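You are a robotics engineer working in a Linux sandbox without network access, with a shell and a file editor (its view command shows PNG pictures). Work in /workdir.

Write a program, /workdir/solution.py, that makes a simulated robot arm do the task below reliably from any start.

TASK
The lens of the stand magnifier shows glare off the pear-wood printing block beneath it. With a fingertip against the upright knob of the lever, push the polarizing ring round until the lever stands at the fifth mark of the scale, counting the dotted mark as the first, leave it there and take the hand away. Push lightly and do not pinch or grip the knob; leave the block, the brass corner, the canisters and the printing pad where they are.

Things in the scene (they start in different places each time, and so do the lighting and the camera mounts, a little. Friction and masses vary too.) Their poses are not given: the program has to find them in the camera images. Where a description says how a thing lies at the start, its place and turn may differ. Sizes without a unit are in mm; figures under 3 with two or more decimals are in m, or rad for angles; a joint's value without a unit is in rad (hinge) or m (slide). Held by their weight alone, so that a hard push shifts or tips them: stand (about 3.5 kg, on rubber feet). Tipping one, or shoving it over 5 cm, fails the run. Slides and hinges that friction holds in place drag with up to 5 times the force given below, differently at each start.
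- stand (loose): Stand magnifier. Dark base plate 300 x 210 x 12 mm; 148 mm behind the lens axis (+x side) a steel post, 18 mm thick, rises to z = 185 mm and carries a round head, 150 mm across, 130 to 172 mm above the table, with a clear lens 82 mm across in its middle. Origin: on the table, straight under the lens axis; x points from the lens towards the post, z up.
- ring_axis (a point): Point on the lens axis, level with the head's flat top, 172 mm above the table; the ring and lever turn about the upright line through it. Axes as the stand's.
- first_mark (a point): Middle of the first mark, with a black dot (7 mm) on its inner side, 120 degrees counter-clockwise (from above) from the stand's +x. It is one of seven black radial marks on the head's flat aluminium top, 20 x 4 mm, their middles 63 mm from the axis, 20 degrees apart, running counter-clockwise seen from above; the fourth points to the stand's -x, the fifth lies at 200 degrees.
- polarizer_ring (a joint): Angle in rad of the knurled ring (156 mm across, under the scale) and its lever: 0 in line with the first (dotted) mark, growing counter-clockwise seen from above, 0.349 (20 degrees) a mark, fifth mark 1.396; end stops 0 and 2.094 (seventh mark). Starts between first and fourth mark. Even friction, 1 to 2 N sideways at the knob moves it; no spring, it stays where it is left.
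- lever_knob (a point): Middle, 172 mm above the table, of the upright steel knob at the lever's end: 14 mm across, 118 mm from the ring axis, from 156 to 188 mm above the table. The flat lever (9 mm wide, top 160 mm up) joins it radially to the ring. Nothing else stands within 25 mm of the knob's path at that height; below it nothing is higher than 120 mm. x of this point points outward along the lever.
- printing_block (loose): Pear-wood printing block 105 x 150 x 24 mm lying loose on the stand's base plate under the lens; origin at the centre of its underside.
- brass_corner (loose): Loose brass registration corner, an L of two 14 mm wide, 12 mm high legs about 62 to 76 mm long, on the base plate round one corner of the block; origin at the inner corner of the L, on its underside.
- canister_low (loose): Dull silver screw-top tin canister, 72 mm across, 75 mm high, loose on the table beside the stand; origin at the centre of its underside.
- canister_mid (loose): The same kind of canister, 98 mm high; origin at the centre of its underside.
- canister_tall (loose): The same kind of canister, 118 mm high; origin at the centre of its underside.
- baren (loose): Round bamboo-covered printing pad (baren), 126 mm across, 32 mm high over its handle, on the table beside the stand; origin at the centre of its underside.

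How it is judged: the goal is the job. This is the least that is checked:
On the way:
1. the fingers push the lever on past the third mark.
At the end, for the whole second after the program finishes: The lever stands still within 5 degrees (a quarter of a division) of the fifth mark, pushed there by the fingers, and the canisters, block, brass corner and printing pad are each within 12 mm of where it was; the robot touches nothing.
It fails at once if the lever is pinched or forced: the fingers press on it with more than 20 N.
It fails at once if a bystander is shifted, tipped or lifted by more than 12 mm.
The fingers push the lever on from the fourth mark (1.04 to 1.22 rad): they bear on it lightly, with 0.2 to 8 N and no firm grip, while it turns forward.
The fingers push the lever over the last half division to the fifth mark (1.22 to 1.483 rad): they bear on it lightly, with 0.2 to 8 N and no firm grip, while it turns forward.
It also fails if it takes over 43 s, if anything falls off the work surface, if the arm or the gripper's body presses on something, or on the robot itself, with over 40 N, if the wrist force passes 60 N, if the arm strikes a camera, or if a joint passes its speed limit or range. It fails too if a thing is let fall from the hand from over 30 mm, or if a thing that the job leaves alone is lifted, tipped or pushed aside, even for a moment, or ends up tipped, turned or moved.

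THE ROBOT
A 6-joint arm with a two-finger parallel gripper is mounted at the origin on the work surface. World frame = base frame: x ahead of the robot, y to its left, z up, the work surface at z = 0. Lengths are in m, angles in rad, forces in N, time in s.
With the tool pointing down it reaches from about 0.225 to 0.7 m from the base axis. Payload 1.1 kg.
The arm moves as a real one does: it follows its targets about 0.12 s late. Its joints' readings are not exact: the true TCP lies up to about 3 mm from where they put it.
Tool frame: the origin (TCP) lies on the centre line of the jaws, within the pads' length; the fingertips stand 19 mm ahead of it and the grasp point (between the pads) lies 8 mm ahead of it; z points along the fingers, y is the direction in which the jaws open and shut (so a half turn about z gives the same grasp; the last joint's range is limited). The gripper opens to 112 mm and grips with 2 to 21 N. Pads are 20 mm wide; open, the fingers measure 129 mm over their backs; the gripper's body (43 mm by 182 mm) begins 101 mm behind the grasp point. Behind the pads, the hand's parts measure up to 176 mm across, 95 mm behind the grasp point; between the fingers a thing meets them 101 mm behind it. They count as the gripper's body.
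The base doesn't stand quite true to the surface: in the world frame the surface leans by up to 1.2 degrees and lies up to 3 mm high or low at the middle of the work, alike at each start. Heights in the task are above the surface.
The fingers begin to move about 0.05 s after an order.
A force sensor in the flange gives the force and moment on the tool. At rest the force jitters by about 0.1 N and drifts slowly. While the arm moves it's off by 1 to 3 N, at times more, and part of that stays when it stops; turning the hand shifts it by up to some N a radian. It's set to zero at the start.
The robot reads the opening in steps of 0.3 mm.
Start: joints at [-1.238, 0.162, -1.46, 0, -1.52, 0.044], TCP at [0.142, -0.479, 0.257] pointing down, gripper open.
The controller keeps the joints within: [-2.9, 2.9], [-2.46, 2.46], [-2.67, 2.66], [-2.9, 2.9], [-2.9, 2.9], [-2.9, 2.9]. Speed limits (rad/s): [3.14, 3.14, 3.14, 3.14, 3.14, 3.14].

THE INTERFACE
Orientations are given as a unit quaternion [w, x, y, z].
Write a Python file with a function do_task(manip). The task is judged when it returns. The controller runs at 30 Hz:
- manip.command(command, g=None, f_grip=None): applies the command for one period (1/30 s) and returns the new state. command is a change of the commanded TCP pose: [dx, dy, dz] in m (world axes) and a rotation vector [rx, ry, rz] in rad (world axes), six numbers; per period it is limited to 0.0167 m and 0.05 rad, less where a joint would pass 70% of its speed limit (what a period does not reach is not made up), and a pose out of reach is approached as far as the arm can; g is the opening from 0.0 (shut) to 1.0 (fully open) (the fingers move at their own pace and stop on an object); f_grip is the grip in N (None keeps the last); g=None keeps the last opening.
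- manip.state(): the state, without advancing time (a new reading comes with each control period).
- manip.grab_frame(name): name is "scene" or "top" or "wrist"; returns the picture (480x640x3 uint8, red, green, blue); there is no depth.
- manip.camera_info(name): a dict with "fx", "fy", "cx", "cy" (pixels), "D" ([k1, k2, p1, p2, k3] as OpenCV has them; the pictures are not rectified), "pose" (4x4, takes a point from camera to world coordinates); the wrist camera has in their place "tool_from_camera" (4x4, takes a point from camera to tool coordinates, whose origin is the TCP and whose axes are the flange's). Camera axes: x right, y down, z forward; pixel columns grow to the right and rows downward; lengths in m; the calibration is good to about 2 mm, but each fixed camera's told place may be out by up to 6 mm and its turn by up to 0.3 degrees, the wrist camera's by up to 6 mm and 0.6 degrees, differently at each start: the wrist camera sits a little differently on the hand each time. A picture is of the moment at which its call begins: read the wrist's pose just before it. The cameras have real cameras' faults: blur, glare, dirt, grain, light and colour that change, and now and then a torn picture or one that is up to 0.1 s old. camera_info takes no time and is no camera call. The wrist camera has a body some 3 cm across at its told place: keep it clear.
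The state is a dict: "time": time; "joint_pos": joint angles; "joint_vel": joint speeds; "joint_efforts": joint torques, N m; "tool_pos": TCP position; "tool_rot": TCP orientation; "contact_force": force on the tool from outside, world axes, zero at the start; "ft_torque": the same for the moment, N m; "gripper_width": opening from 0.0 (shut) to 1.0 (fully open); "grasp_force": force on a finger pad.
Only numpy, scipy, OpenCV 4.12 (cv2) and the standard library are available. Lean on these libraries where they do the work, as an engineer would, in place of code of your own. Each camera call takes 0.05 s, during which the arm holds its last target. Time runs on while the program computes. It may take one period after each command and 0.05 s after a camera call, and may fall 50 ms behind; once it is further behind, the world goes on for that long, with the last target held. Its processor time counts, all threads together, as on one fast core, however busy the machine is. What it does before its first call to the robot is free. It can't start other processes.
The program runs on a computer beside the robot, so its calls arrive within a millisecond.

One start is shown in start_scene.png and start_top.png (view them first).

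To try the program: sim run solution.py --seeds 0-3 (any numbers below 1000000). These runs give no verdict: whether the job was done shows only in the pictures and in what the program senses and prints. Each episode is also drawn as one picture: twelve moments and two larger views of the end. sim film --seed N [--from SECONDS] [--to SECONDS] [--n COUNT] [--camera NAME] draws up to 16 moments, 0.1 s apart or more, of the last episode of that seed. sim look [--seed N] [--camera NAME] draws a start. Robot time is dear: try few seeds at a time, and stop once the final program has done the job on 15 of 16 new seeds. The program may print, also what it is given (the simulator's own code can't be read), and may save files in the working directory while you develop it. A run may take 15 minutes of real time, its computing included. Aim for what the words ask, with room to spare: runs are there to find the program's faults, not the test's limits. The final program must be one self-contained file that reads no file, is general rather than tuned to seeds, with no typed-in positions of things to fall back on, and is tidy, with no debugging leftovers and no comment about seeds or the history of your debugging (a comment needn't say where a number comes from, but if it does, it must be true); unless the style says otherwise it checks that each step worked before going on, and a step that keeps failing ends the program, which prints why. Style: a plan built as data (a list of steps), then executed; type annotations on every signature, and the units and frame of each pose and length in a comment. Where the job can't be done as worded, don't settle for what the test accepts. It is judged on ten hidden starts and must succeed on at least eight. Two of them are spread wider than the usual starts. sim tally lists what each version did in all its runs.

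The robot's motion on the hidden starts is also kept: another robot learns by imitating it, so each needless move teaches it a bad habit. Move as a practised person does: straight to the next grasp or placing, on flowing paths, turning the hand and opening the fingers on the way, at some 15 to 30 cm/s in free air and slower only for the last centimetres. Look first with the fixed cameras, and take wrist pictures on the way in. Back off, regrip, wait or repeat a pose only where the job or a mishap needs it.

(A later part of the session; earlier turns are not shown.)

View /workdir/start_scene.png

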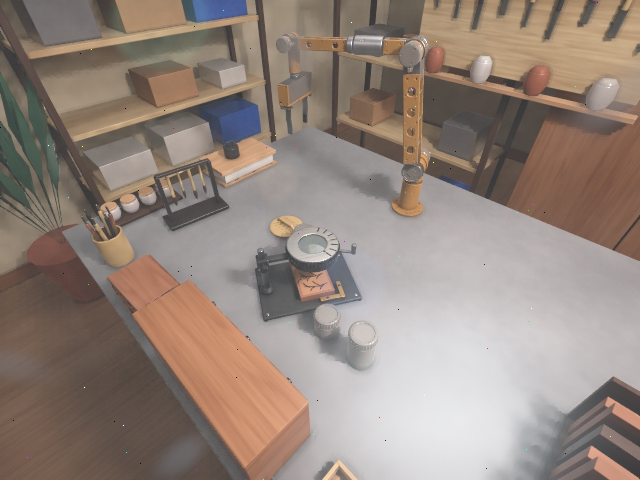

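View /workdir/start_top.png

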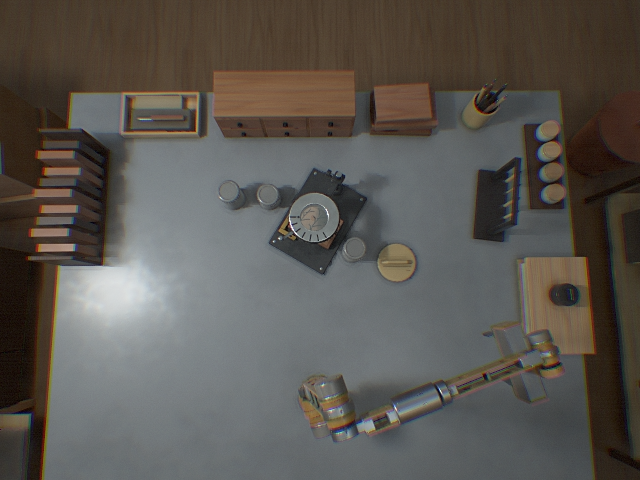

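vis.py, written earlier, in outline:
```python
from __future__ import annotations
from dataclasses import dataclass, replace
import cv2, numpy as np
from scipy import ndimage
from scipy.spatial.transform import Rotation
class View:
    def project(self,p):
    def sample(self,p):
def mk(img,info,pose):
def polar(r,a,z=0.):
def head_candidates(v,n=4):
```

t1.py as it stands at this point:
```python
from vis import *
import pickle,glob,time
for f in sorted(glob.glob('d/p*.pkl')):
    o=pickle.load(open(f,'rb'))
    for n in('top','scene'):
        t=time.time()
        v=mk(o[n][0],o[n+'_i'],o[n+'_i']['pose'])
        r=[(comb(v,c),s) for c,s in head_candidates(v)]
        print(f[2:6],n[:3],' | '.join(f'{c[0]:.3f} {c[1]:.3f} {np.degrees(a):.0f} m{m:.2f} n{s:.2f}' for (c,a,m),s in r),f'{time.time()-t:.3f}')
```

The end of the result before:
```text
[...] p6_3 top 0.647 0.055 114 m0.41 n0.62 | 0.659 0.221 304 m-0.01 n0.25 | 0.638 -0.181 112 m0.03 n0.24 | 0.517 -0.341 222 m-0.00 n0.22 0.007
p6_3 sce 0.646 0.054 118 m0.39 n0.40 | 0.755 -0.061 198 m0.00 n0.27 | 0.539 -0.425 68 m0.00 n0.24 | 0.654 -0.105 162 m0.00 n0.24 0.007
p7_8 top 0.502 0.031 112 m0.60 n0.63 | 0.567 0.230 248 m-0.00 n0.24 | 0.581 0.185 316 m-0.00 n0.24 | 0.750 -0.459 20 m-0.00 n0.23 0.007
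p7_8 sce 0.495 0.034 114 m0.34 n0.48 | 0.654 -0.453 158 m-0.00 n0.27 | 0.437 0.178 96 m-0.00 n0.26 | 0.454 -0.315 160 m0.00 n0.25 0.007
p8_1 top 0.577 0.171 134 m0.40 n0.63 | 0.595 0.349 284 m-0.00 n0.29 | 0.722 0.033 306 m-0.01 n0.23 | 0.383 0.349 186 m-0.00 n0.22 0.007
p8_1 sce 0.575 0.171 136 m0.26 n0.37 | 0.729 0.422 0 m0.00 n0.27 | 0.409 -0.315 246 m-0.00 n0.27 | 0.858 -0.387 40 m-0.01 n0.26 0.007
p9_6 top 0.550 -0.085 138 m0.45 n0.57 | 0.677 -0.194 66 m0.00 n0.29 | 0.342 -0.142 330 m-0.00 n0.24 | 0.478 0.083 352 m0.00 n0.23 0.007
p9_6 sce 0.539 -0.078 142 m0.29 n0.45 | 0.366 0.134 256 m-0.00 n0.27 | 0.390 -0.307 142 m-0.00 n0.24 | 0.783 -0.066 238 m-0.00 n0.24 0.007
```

```bash
cd /workdir; cat >> vis.py <<'E'
def lever_profile(v,c,a0):
    a=np.radians(np.arange(-8,70,1.))
    r=np.linspace(.086,.120,12)[:,None]
    def s(t):
        return v.sample(c+polar(r,a0+a,-.012)+polar(t,a0+a+np.pi/2))
    m,l,rr=s(0),s(-.010),s(.010)
    return a,np.maximum(np.minimum(m-l,m-rr),0).mean(0),np.maximum(np.minimum(l-m,rr-m),0).mean(0)
E
cat > t2.py <<'E'
from vis import *
import pickle,glob,time
for f in sorted(glob.glob('d/p*.pkl')):
    o=pickle.load(open(f,'rb'))
    for n in('top','scene'):
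        v=mk(o[n][0],o[n+'_i'],o[n+'_i']['pose'])
        c,a0,_=comb(v,head_candidates(v)[0][0])
        a,b,d=lever_profile(v,c,a0)
        def pk(b):
            i=b.argmax(); return f'{np.degrees(a[i]):4.0f} {b[i]:.2f} ({b[abs(a-a[i])>.12].max():.2f})'
        print(f[2:6],n[:3],pk(b),pk(d),end='  ||  ')
    print()
E
python3 t2.py
(cat vis.py; cat <<'E'
import pickle,time
def tp(s):
    T=np.eye(4); T[:3,:3]=Rotation.from_quat(s['tool_rot'],scalar_first=True).as_matrix(); T[:3,3]=s['tool_pos']; return T
def do_task(m):
    i=m.camera_info('top'); v=mk(m.grab_frame('top'),i,i['pose'])
    c,a0,_=comb(v,head_candidates(v)[0][0]); a,b,_=lever_profile(v,c,a0); lv=a[b.argmax()]
    print(c,np.degrees([a0,lv]))
    s=m.state(); P=s['tool_pos'].copy(); R=Rotation.from_quat(s['tool_rot'],scalar_first=True)
    fr=[]
    def down(yaw): return Rotation.from_euler('z',yaw)*Rotation.from_euler('x',np.pi)
    def to(p,r):
        nonlocal P,R
        m.command(np.r_[p-P,(r*R.inv()).as_rotvec()],g=0.02); P,R=p,r
    def snap():
        s=m.state(); fr.append((m.grab_frame('wrist'),s,P.copy()))
    an=a0+lv-.27
    goal=c+polar(KNOB_R,an,.075); Rg=down(an+np.pi); P0,R0=P.copy(),R; rv=(Rg*R0.inv()).as_rotvec()
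    N=90
    for k in range(1,N+1):
        u=k/N; u=u*u*(3-2*u); to(P0+(goal-P0)*u,Rotation.from_rotvec(rv*u)*R0)
        if k in (66,74,82,90): snap()
    for k in range(8): to(P,R)
    snap()
    for k in range(1,61):
        u=k/60; u=u*u*(3-2*u); q=an+(a0+1.25-an)*u
        to(c+polar(KNOB_R,q,.075-.025*min(1,3*u)),down(q+np.pi))
        if k%15==0: snap()
    pickle.dump(dict(fr=fr,info=m.camera_info('wrist'),c=c,a0=a0,lv=lv),open(f'd/w_{c[0]:.3f}.pkl','wb'))
E
) > probe2.py; sim run probe2.py --seeds 0-2
cat > mont.py <<'E'
import pickle,sys,numpy as np,cv2,glob
t=[]
for f in sorted(glob.glob('d/w_*')):
    fr=pickle.load(open(f,'rb'))['fr']; t.append(np.hstack([fr[i][0] for i in (1,4,8)]))
cv2.imwrite('m.png',np.vstack(t)[...,::-1])
E
python3 mont.py
```

View /workdir/m.png

```text
p0.p top   47 0.05 (0.03)   25 0.04 (0.03)  ||  p0.p sce   26 0.04 (0.03)   -6 0.03 (0.02)  ||  
p10_ top   27 0.22 (0.18)   22 0.32 (0.18)  ||  p10_ sce   34 0.01 (0.00)   24 0.09 (0.04)  ||  
p11_ top   46 0.04 (0.04)   28 0.06 (0.06)  ||  p11_ sce   14 0.09 (0.07)   15 0.11 (0.09)  ||  
p1_8 top   21 0.23 (0.20)   23 0.23 (0.21)  ||  p1_8 sce   34 0.11 (0.00)   31 0.08 (0.02)  ||  
p2_8 top   37 0.19 (0.16)    4 0.29 (0.25)  ||  p2_8 sce    7 0.01 (0.00)    9 0.15 (0.04)  ||  
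p3_3 top   32 0.42 (0.15)   27 0.23 (0.21)  ||  p3_3 sce    2 0.03 (0.01)   30 0.05 (0.01)  ||  
p4_9 top   24 0.26 (0.12)   21 0.37 (0.10)  ||  p4_9 sce   14 0.01 (0.00)   21 0.24 (0.01)  ||  
p5_8 top   38 0.55 (0.21)   14 0.27 (0.21)  ||  p5_8 sce   18 0.01 (0.01)   37 0.13 (0.01)  ||  
p6_3 top   17 0.17 (0.14)   13 0.25 (0.13)  ||  p6_3 sce   19 0.18 (0.02)   17 0.21 (0.02)  ||  
p7_8 top   30 0.23 (0.23)   13 0.23 (0.20)  ||  p7_8 sce   27 0.03 (0.01)   29 0.07 (0.01)  ||  
p8_1 top   18 0.48 (0.17)   24 0.24 (0.24)  ||  p8_1 sce   13 0.00 (0.00)   16 0.08 (0.01)  ||  
p9_6 top   37 0.56 (0.28)   29 0.30 (0.28)  ||  p9_6 sce   42 0.00 (0.00)   30 0.11 (0.02)  ||  
seed 0: ran (7.07 s)
  peaks (forces smoothed over 0.04 s; joint_speed as a share of its limit): {'wrist_N': 1.73, 'joint_speed': 0.27}
  printed:
    [ 0.563 -0.042  0.172] [78. 47.]
seed 1: ran (7.07 s)
  peaks (forces smoothed over 0.04 s; joint_speed as a share of its limit): {'wrist_N': 1.8, 'joint_speed': 0.39}
  printed:
    [0.519 0.186 0.172] [146.  32.]
seed 2: ran (7.07 s)
  peaks (forces smoothed over 0.04 s; joint_speed as a share of its limit): {'wrist_N': 1.85, 'joint_speed': 0.32}
  printed:
    [0.558 0.047 0.172] [106.  21.]
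seed 0 drawn, picture: /workdir/pics/film_15_0.png
seed 1 drawn, picture: /workdir/pics/film_15_1.png
seed 2 drawn, picture: /workdir/pics/film_15_2.png
3 run
```

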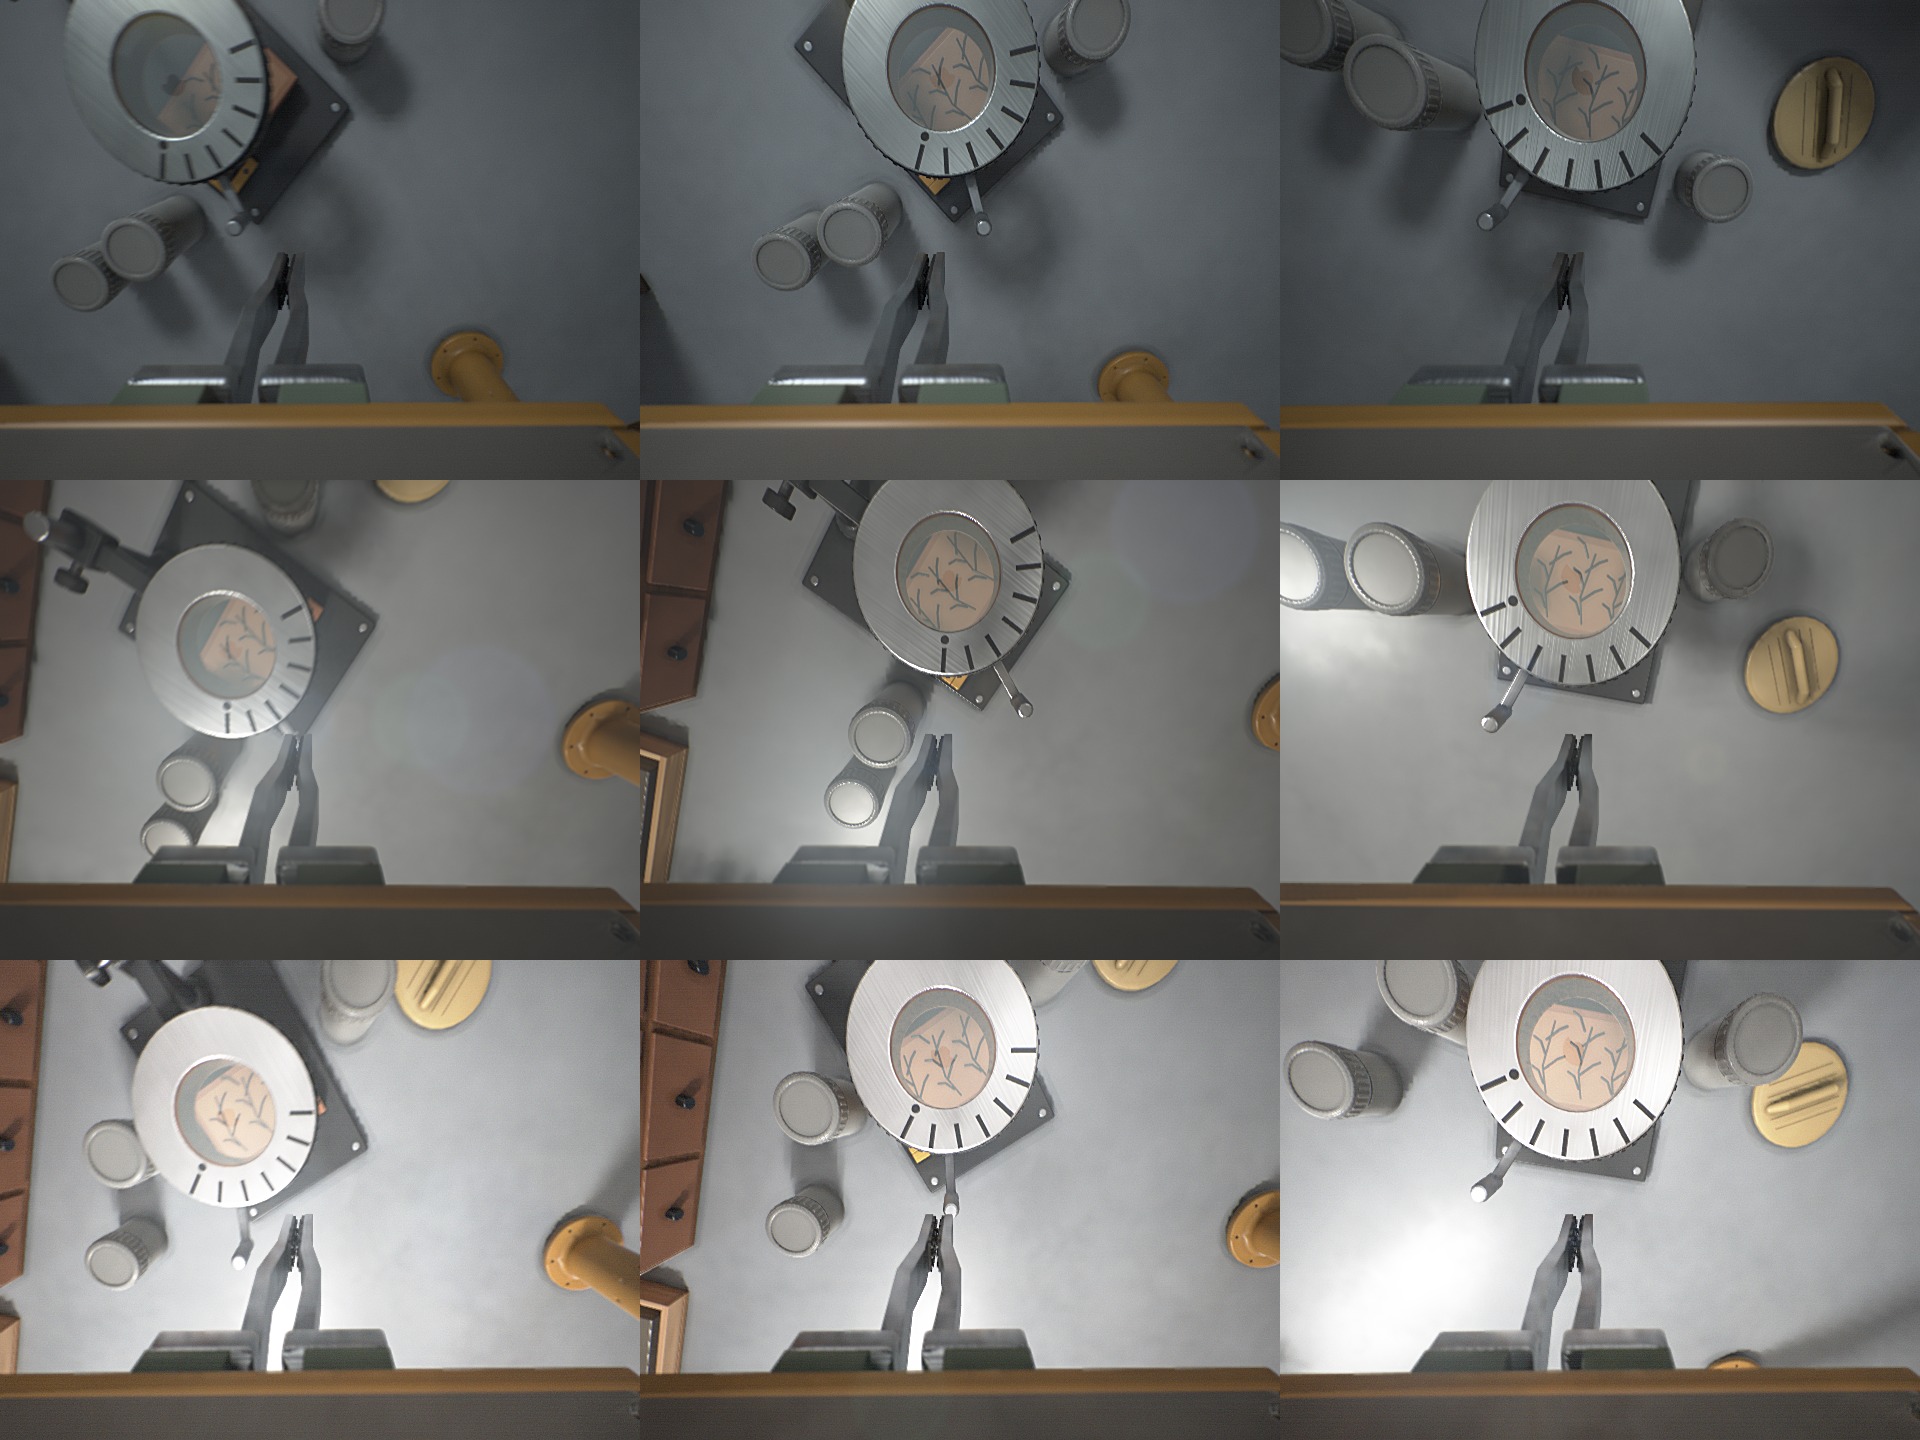

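```bash
cd /workdir; cat > z.py <<'E'
import pickle,sys,numpy as np,cv2,glob
t=[]
for f in sorted(glob.glob('d/w_*')):
    fr=pickle.load(open(f,'rb'))['fr']; t.append(np.hstack([cv2.resize(fr[i][0][150:320,x:x+170],None,fx=3,fy=3,interpolation=cv2.INTER_CUBIC) for i,x in ((4,250),(6,200),(8,170))]))
    print([ (np.round((s['tool_pos']-P)*1e3,1)) for _,s,P in fr], fr[-1][1]['gripper_width'],fr[-1][1]['grasp_force'],[np.round(s['contact_force'],1) for _,s,P in fr])
cv2.imwrite('m.png',np.vstack(t)[...,::-1])
E
python3 z.py
```

View /workdir/m.png

View /workdir/pics/film_15_0.png

```text
[array([-15. , -32.8,   2.6]), array([-12.3, -27. ,   2.8]), array([ -8.1, -18.1,   3. ]), array([-2.5, -6.6,  2.9]), array([-1.6, -2.5,  3. ]), array([0.3, 4.9, 7.2]), array([-1.7,  7.3,  3.3]), array([-4.2,  4.3,  3.4]), array([-3. , -2.1,  2.6])] 0.020725806451612903 0.0 [array([ 3.2,  3.6, -0.6]), array([ 2.2,  3.4, -0.7]), array([0.9, 3.7, 0.3]), array([ 2.6,  3.9, -0.2]), array([1.7, 4.1, 0. ]), array([2.5, 5.6, 0.2]), array([1.6, 5.7, 0.2]), array([0.4, 7.1, 0.2]), array([-0.5,  7.4, -0.4])]
[array([-19.9, -28.5,   3. ]), array([-15.9, -23.6,   3.2]), array([-10.7, -16.2,   3.2]), array([-3.5, -6. ,  3. ]), array([-1.8, -1.7,  3. ]), array([5.9, 1.8, 6.8]), array([6.2, 6.5, 3.1]), array([2.1, 6.1, 3.5]), array([-0.2, -1.5,  3.5])] 0.020725806451612903 0.0 [array([-1. , -0.8,  0.2]), array([ 0.3, -0.7,  0.8]), array([-0.7,  0.4, -0.4]), array([ 0. , -0.6,  0.2]), array([ 1.1, -0.3,  0.2]), array([ 1.7,  0.1, -0.1]), array([0.9, 0.4, 0.8]), array([-0.1,  1.2, -0.7]), array([0.2, 1.3, 0.3])]
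[array([-20., -24.,   3.]), array([-16.1, -19.9,   3.1]), array([ -9.3, -14.3,   3.3]), array([-3.1, -5.2,  2.9]), array([-1.6, -1.7,  3. ]), array([ 3.2, -0.5,  6.7]), array([4. , 1.5, 3. ]), array([2.3, 1.5, 3.2]), array([-0.8, -2.1,  3.2])] 0.020725806451612903 0.0 [array([-0.3,  0.1,  0.4]), array([ 0.8, -0.3,  0.2]), array([ 0.1, -0.7, -0.2]), array([-0.6, -0.5, -0.3]), array([-1.1,  0.3, -0.3]), array([-0.6,  0.5,  0.8]), array([-2.5,  0.1, -0.4]), array([-4.3, -1.4, -0.4]), array([-3.9, -0.7, -0.6])]
```

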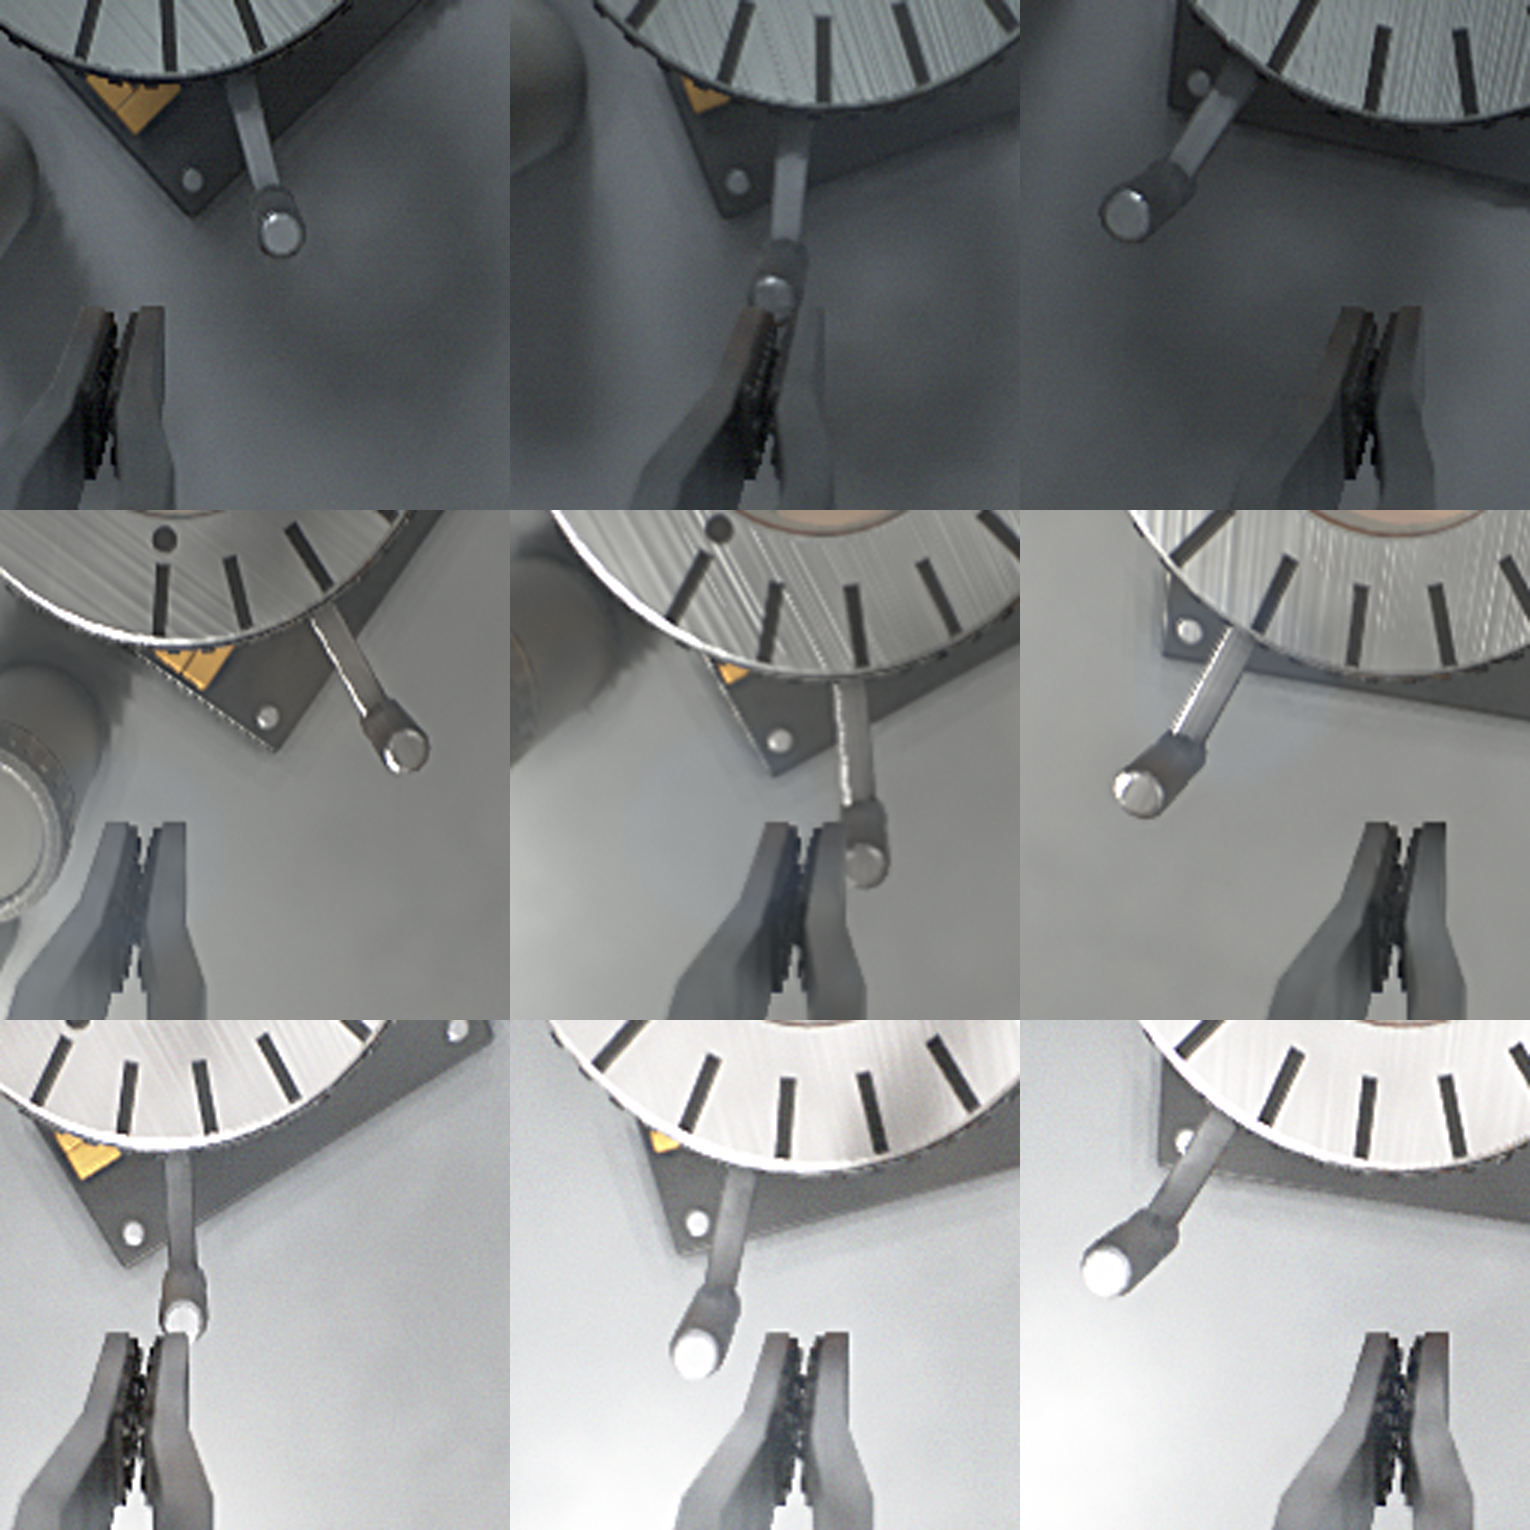

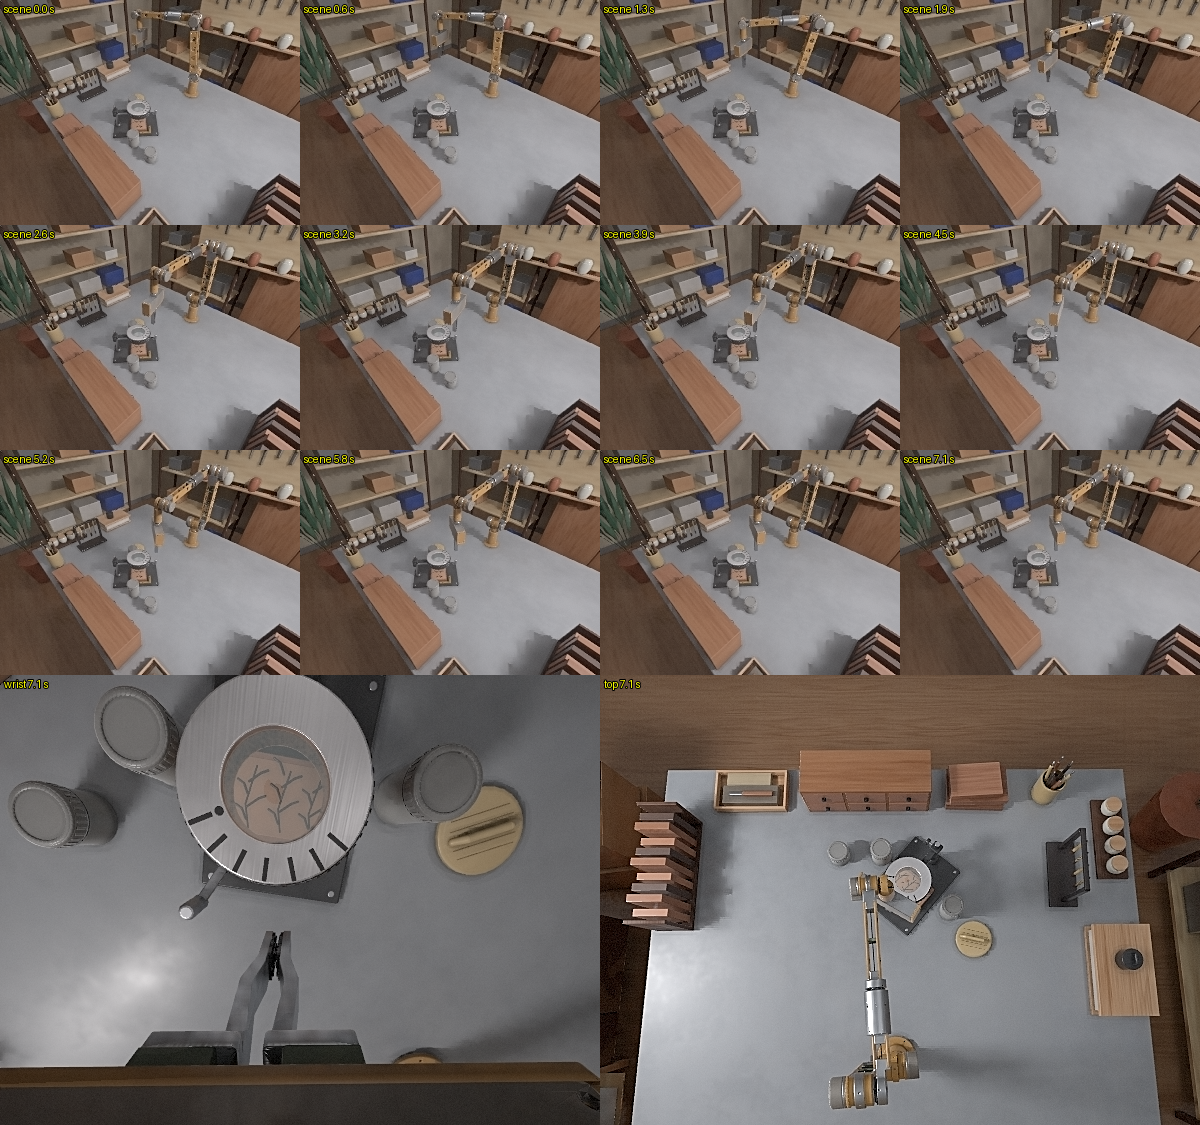

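```bash
cd /workdir; cat > vis2.py <<'E'
from vis import *
def tp(s):
    T=np.eye(4); T[:3,:3]=Rotation.from_quat(s['tool_rot'],scalar_first=True).as_matrix(); T[:3,3]=s['tool_pos']; return T
def mark_template(a0,idx,half,res):
    g=np.mgrid[-half:half+1,-half:half+1]*res
    t=np.zeros(g.shape[1:],'f4')
    for k in idx:
        a=a0+k*PITCH; u=g[0]*np.cos(a)+g[1]*np.sin(a); w=-g[0]*np.sin(a)+g[1]*np.cos(a)
        t+=np.clip((.010-abs(u-MARK_R))/res+.5,0,1)*np.clip((.002-abs(w))/res+.5,0,1)
    return t
def fit_scale(v,c,a0,reach=.04):
    res=.001; half=80; n=half+int(reach/res)
    g=np.mgrid[-n:n+1,-n:n+1]*res
    im=v.sample(c+np.stack([g[0],g[1],0*g[0]],-1))
    d=cv2.morphologyEx(cv2.GaussianBlur(im,(0,0),.8),cv2.MORPH_BLACKHAT,np.ones((9,9)))
    s=cv2.matchTemplate(d,cv2.GaussianBlur(mark_template(a0,range(7),half,res),(0,0),1.5),cv2.TM_CCOEFF_NORMED)
    j,i=cv2.minMaxLoc(s)[3]
    c=c+np.array([i+half-n,j+half-n,0])*res
    ang=a0+PITCH*np.arange(7)
    found=[];q=[]
    U,W=np.mgrid[-36:37,-20:21]*.0005
    t=np.zeros((49,17),'f4'); t[:]=1; t[4:45,4:13]=0; t[4:45,(4,12)]=.5; t=cv2.GaussianBlur(t,(0,0),1)
    for a in ang:
        p=v.sample(c+polar(MARK_R+U,a)+polar(W,a+np.pi/2))
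        s=cv2.matchTemplate(p,t[:-5],cv2.TM_CCOEFF_NORMED)
        _,m,_,(j,i)=cv2.minMaxLoc(s)
        found.append(c+polar(MARK_R+(i-12)*.0005,a)+polar((j-12)*.0005,a+np.pi/2)); q.append(m)
    found=np.array(found)[:,:2]; model=polar(MARK_R,PITCH*np.arange(7))[:,:2]
    M,inl=cv2.estimateAffinePartial2D(model*1e3,found*1e3,ransacReprojThreshold=2.)
    sc=np.hypot(*M[:,0]); eye=v.pose[:3,3]; cq=np.r_[M[:,2]/1e3,c[2]]
    err=np.linalg.norm(model*1e3@M[:,:2].T+M[:,2]-found*1e3,axis=1)
    return eye+(cq-eye)/sc,cq,np.arctan2(M[1,0],M[0,0]),sc,np.round(q,2),err.max(),inl.sum()
def lever_scores(v,c,a0,angles):
    a=(a0+angles)[:,None]
    eye=v.pose[:3,3]; px=np.linalg.norm(eye-c)/v.info['fx']; dl=max(.0012,.9*px)
    knob=c+polar(KNOB_R,a)
    bar=c+polar(np.linspace(.084,.108,9),a,-.012)
    side=np.arctan2(*(knob-eye)[...,1::-1].transpose(2,0,1))+np.pi/2
    shaft=knob+np.linspace(-.010,.014,9)[:,None]*[0,0,1]
    def edge(p,n,h):
        d=v.sample(p+polar(h-dl,n))-v.sample(p+polar(h+dl,n))
        return abs(d.reshape(len(d),-1,3).mean(2))
    out=[]
    for p,n,h in((bar,a+np.pi/2,.0045),(shaft,side,.007),(knob+[0,0,.016],a+np.radians(np.arange(9)*20.),.0065)):
        out.append(np.sqrt(np.sqrt(edge(p,n,h)*edge(p,n+np.pi,h))).mean(1))
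    return np.array(out)
def pk(a,b):
    i=b.argmax(); return f'{np.degrees(a[i]):5.1f} {b[i]:.2f}({b[abs(a-a[i])>.12].max():.2f})'
E
cat > t3.py <<'E'
from vis2 import *
import pickle,glob,time
np.set_printoptions(precision=4,suppress=True,linewidth=200)
A=np.radians(np.arange(-5,70,.5))
for f in sorted(glob.glob('d/p*.pkl')):
    o=pickle.load(open(f,'rb')); tot=0
    for n in('top','scene'):
        v=mk(o[n][0],o[n+'_i'],o[n+'_i']['pose'])
        c,a0,_=comb(v,head_candidates(v)[0][0])
        c3,cq,a1,sc,q,e,ni=fit_scale(v,c,a0,.01)
        S=lever_scores(v,c3,a1,A); tot=tot+S.sum(0)
        print(f[2:6],n[:3],cq[:2],f'{np.degrees(a1):.1f} sc{sc:.3f} q{q.min():.2f} e{e:.1f} {ni}',*[pk(A,s) for s in S],'|',pk(A,S.sum(0)))
    print('      ==>',pk(A,tot))
A=np.radians(np.arange(-5,125,.25))
for f in sorted(glob.glob('d/w_*')):
    o=pickle.load(open(f,'rb')); print(o['info']['tool_from_camera'][:3].ravel())
    print('tip',mk(o['fr'][0][0],o['info'],o['info']['tool_from_camera']).project(np.array([[.01,0,.019],[0,0,.019]])))
    for im,s,P in o['fr']:
        t=time.time()
        v=mk(im,o['info'],tp(s)@o['info']['tool_from_camera'])
        c3,cq,a1,sc,q,e,ni=fit_scale(v,o['c'],o['a0'])
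        S=lever_scores(v,c3,a1,A)
        print(c3,f'{np.degrees(a1):.1f} q{q.min():.2f} e{e:.1f} {ni}',*[pk(A,s) for s in S],'|',pk(A,S.sum(0)),f'{time.time()-t:.3f}')
E
python3 t3.py
```

```text
p0.p top [ 0.5645 -0.0406] 79.6 sc0.998 q0.83 e0.7 7  46.5 0.28(0.26)  29.0 0.30(0.22)  32.0 0.31(0.21) |  31.0 0.82(0.59)
p0.p sce [ 0.5491 -0.0458] 80.4 sc1.000 q0.73 e2.1 6  31.5 0.47(0.28)  31.0 0.45(0.36)  31.0 0.36(0.31) |  31.0 1.27(0.83)
      ==>  31.0 2.09(1.42)
p10_ top [0.6439 0.0042] 115.1 sc0.995 q0.77 e0.7 7  17.0 0.59(0.55)  19.5 0.89(0.52)  20.0 0.62(0.55) |  20.0 2.07(1.49)
p10_ sce [0.6417 0.0078] 116.4 sc0.998 q0.82 e1.3 7  26.5 0.34(0.26)  24.5 0.68(0.40)  12.0 0.50(0.44) |  26.5 1.41(1.09)
      ==>  20.0 3.21(2.63)
p11_ top [ 0.4974 -0.1305] 60.3 sc0.995 q0.85 e0.8 7   9.5 0.31(0.30)  19.5 0.45(0.27)  20.5 0.48(0.18) |  20.5 1.08(0.67)
p11_ sce [ 0.5004 -0.133 ] 58.9 sc0.982 q0.69 e1.2 7  20.0 0.45(0.37)  16.0 0.46(0.38)  20.5 0.46(0.45) |  14.5 1.22(1.09)
      ==>  20.0 2.29(1.71)
p1_8 top [0.5587 0.0487] 106.7 sc0.999 q0.74 e1.0 7  15.0 0.60(0.56)  34.5 0.53(0.48)  32.5 0.59(0.52) |  36.5 1.47(1.40)
p1_8 sce [0.5493 0.0543] 107.4 sc0.994 q0.77 e0.8 7  34.5 0.37(0.20)  36.0 0.51(0.21)  34.0 0.38(0.20) |  34.5 1.23(0.44)
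      ==>  34.5 2.65(1.67)
p2_8 top [0.5978 0.0041] 129.4 sc0.997 q0.78 e0.5 7  11.0 0.67(0.59)  15.5 0.64(0.55)  27.0 0.66(0.66) |   6.0 1.75(1.63)
p2_8 sce [0.5955 0.0094] 130.8 sc1.002 q0.81 e0.6 7   7.0 0.40(0.17)   9.5 0.58(0.34)  -5.0 0.45(0.39) |  10.0 1.36(0.77)
      ==>  10.5 2.95(2.03)
p3_3 top [0.5204 0.1852] 144.5 sc1.010 q0.87 e1.0 7  34.0 0.70(0.53)  35.0 0.72(0.64)  34.5 0.75(0.57) |  34.5 2.14(1.56)
p3_3 sce [0.5261 0.1761] 145.2 sc1.002 q0.85 e0.8 7  34.0 0.26(0.19)  34.0 0.47(0.23)  32.5 0.24(0.14) |  33.5 0.91(0.53)
      ==>  34.0 3.02(1.86)
p4_9 top [0.5343 0.0516] 107.7 sc0.994 q0.77 e1.3 7  25.5 0.69(0.53)  26.0 0.54(0.51)  20.5 0.49(0.38) |  25.5 1.70(1.27)
p4_9 sce [0.5317 0.0497] 109.3 sc1.003 q0.76 e1.6 7  26.0 0.48(0.19)  23.5 0.56(0.35)  10.5 0.48(0.39) |  25.5 1.37(0.96)
      ==>  25.5 3.07(2.23)
p5_8 top [ 0.5458 -0.0943] 123.9 sc1.004 q0.85 e0.8 7  38.5 0.78(0.58)  12.0 1.01(0.84)   3.0 0.71(0.70) |  38.5 2.33(2.23)
p5_8 sce [ 0.5497 -0.0913] 125.4 sc0.992 q0.76 e0.7 7  34.0 0.40(0.22)  38.5 0.48(0.20)  38.5 0.39(0.22) |  38.5 1.20(0.58)
      ==>  38.5 3.53(2.49)
p6_3 top [0.6479 0.0577] 116.8 sc1.004 q0.86 e0.9 7  12.0 0.57(0.47)  20.0 0.60(0.60)  34.5 0.68(0.58) |  35.5 1.62(1.57)
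p6_3 sce [0.6459 0.0525] 117.5 sc1.004 q0.84 e0.7 7  17.5 0.64(0.31)  17.0 0.64(0.43)  13.5 0.52(0.51) |  19.5 1.52(1.15)
      ==>  20.0 3.08(2.41)
p7_8 top [0.5019 0.0321] 113.2 sc0.995 q0.79 e0.9 7  30.0 0.57(0.51)  30.5 0.58(0.54)  29.5 0.54(0.52) |  30.5 1.67(1.39)
p7_8 sce [0.496  0.0348] 113.9 sc1.003 q0.77 e0.9 7  27.0 0.40(0.15)  30.0 0.45(0.16)  29.5 0.32(0.26) |  29.5 1.09(0.52)
      ==>  30.0 2.74(1.71)
p8_1 top [0.5759 0.1723] 135.9 sc1.003 q0.78 e8.1 6  16.5 0.79(0.55)  22.5 0.64(0.64)  16.5 0.61(0.54) |  16.5 1.99(1.49)
p8_1 sce [0.5746 0.1726] 137.0 sc1.006 q0.74 e0.4 7  12.5 0.16(0.06)  16.0 0.45(0.05)  14.5 0.23(0.04) |  15.5 0.80(0.13)
      ==>  16.5 2.77(1.57)
p9_6 top [ 0.5487 -0.0822] 140.5 sc0.994 q0.86 e0.5 7  34.5 0.87(0.66)   3.0 0.97(0.90)  12.0 0.84(0.74) |  34.5 2.44(2.03)
p9_6 sce [ 0.5402 -0.0784] 140.9 sc0.996 q0.73 e0.9 7  30.5 0.40(0.15)  34.5 0.48(0.15)  33.5 0.35(0.12) |  34.0 1.08(0.45)
      ==>  34.0 3.48(2.33)
[-0.0011 -0.9642 -0.2651  0.0772  1.     -0.0013  0.0004  0.0178 -0.0007 -0.2651  0.9642 -0.1534]
tip [[296.1852 247.1471]
 [296.572  261.6233]]
[0.5226 0.1785 0.1798] 144.5 q0.92 e0.6 7  48.8 0.42(0.39) 113.5 0.55(0.38)  70.2 0.51(0.46) |  35.8 1.01(0.99) 0.012
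[0.5222 0.179  0.1797] 144.5 q0.93 e0.6 7  33.2 0.36(0.31)  34.0 0.48(0.39)  45.2 0.47(0.42) |  34.5 1.15(0.99) 0.012
[0.5222 0.1793 0.179 ] 144.5 q0.94 e0.3 7  34.2 0.72(0.34)  33.8 0.42(0.33)  34.0 0.44(0.33) |  34.2 1.52(0.77) 0.012
[0.5221 0.1794 0.1784] 144.6 q0.96 e0.2 7  34.0 0.77(0.34)  34.5 0.41(0.38)  34.5 0.49(0.31) |  33.8 1.53(0.87) 0.012
[0.5221 0.1795 0.178 ] 144.7 q0.96 e0.2 7  33.8 0.82(0.37)  -5.0 0.37(0.37)  33.8 0.53(0.30) |  33.8 1.65(0.88) 0.012
[0.5217 0.1794 0.1782] 144.6 q0.96 e0.3 7  34.0 0.74(0.35)  34.8 0.37(0.35)  34.5 0.48(0.33) |  34.0 1.48(0.81) 0.012
[0.5204 0.1784 0.1777] 144.6 q0.97 e0.3 7  34.0 0.64(0.29)  -4.2 0.38(0.37)  34.0 0.39(0.27) |  34.0 1.40(0.76) 0.012
[0.5194 0.177  0.1778] 145.7 q0.97 e0.2 7  34.0 0.65(0.33)  34.2 0.43(0.28)  34.0 0.46(0.27) |  34.0 1.48(0.72) 0.012
[0.5192 0.1761 0.1779] 144.6 q0.96 e0.3 7  34.0 0.61(0.33)  34.2 0.45(0.29)  34.0 0.45(0.33) |  34.0 1.48(0.73) 0.012
[-0.0011 -0.9642 -0.2651  0.0772  1.     -0.0013  0.0004  0.0178 -0.0007 -0.2651  0.9642 -0.1534]
tip [[296.1927 247.1416]
 [296.5794 261.6178]]
[0.5466 0.0498 0.176 ] 106.3 q0.89 e0.5 7  36.5 0.49(0.27)   3.0 0.43(0.30)  37.2 0.41(0.33) |  37.0 1.10(0.88) 0.012
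[0.5463 0.0511 0.1742] 106.4 q0.90 e0.7 7  37.2 0.27(0.20) 106.5 0.46(0.45) 102.5 0.39(0.30) |  37.8 0.90(0.82) 0.012
[0.5458 0.0513 0.1746] 106.4 q0.93 e0.5 7  36.5 0.52(0.26)  14.8 0.56(0.54)  37.2 0.54(0.31) |  37.0 1.48(0.92) 0.012
[0.5458 0.0516 0.1748] 106.7 q0.94 e0.2 7  36.5 0.58(0.29)  37.0 0.61(0.25)  37.0 0.57(0.29) |  36.8 1.64(0.62) 0.011
[0.5457 0.0516 0.175 ] 106.6 q0.94 e0.2 7  36.5 0.61(0.29)  36.8 0.64(0.22)  37.0 0.59(0.20) |  36.8 1.75(0.49) 0.011
[0.5454 0.0513 0.1753] 106.6 q0.96 e0.3 7  36.8 0.56(0.25)  37.2 0.62(0.22)  37.0 0.57(0.33) |  37.0 1.67(0.74) 0.011
[0.5444 0.0497 0.1752] 106.7 q0.94 e0.3 7  36.5 0.59(0.29)  26.5 0.66(0.35)  37.0 0.45(0.37) |  36.8 1.26(1.08) 0.011
[0.5443 0.0474 0.175 ] 106.6 q0.95 e0.4 7  36.5 0.54(0.25)  52.2 0.66(0.52)  37.2 0.50(0.40) |  37.0 1.46(1.09) 0.011
[0.5448 0.0461 0.1759] 106.7 q0.94 e0.3 7  36.8 0.50(0.29)  67.2 0.73(0.61)  37.2 0.47(0.40) |  36.8 1.54(1.11) 0.011
[-0.0011 -0.9642 -0.2651  0.0772  1.     -0.0013  0.0004  0.0178 -0.0007 -0.2651  0.9642 -0.1534]
tip [[296.1778 247.1468]
 [296.5647 261.623 ]]
[ 0.5554 -0.0401  0.1815] 80.0 q0.84 e0.9 7  32.2 0.46(0.24)  92.0 0.64(0.58)   0.0 0.37(0.36) |  32.0 1.34(0.99) 0.011
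[ 0.556  -0.0388  0.1793] 79.7 q0.87 e0.7 7  32.0 0.40(0.20)  56.5 0.62(0.62)  56.5 0.44(0.41) |  32.2 1.40(1.21) 0.011
[ 0.556  -0.0384  0.1777] 79.8 q0.90 e0.5 7  31.5 0.42(0.27)  32.0 0.64(0.56)  32.8 0.43(0.37) |  32.0 1.35(1.00) 0.011
[ 0.5558 -0.0384  0.1767] 79.6 q0.93 e0.4 7  31.5 0.43(0.29)  32.0 0.75(0.18)  33.0 0.51(0.28) |  32.0 1.64(0.57) 0.011
[ 0.5559 -0.0383  0.177 ] 79.7 q0.95 e0.3 7  31.5 0.46(0.33)  32.0 0.80(0.21)  32.8 0.49(0.24) |  31.8 1.65(0.57) 0.011
[ 0.5558 -0.0385  0.1768] 79.8 q0.93 e0.5 7  32.0 0.40(0.29)  32.0 0.66(0.20)  33.2 0.45(0.14) |  32.0 1.45(0.50) 0.011
[ 0.5551 -0.0391  0.1763] 79.9 q0.94 e0.6 7  31.8 0.43(0.30)  32.0 0.74(0.60)  47.5 0.54(0.49) |  32.0 1.56(1.14) 0.011
[ 0.5546 -0.0403  0.1781] 79.8 q0.94 e0.4 7  31.8 0.45(0.27)  32.0 0.72(0.62)  57.2 0.46(0.38) |  31.8 1.49(1.08) 0.011
[ 0.5545 -0.0408  0.1781] 79.8 q0.94 e0.3 7  32.0 0.46(0.26)  32.0 0.78(0.64)  71.5 0.55(0.42) |  32.0 1.62(1.21) 0.011
```

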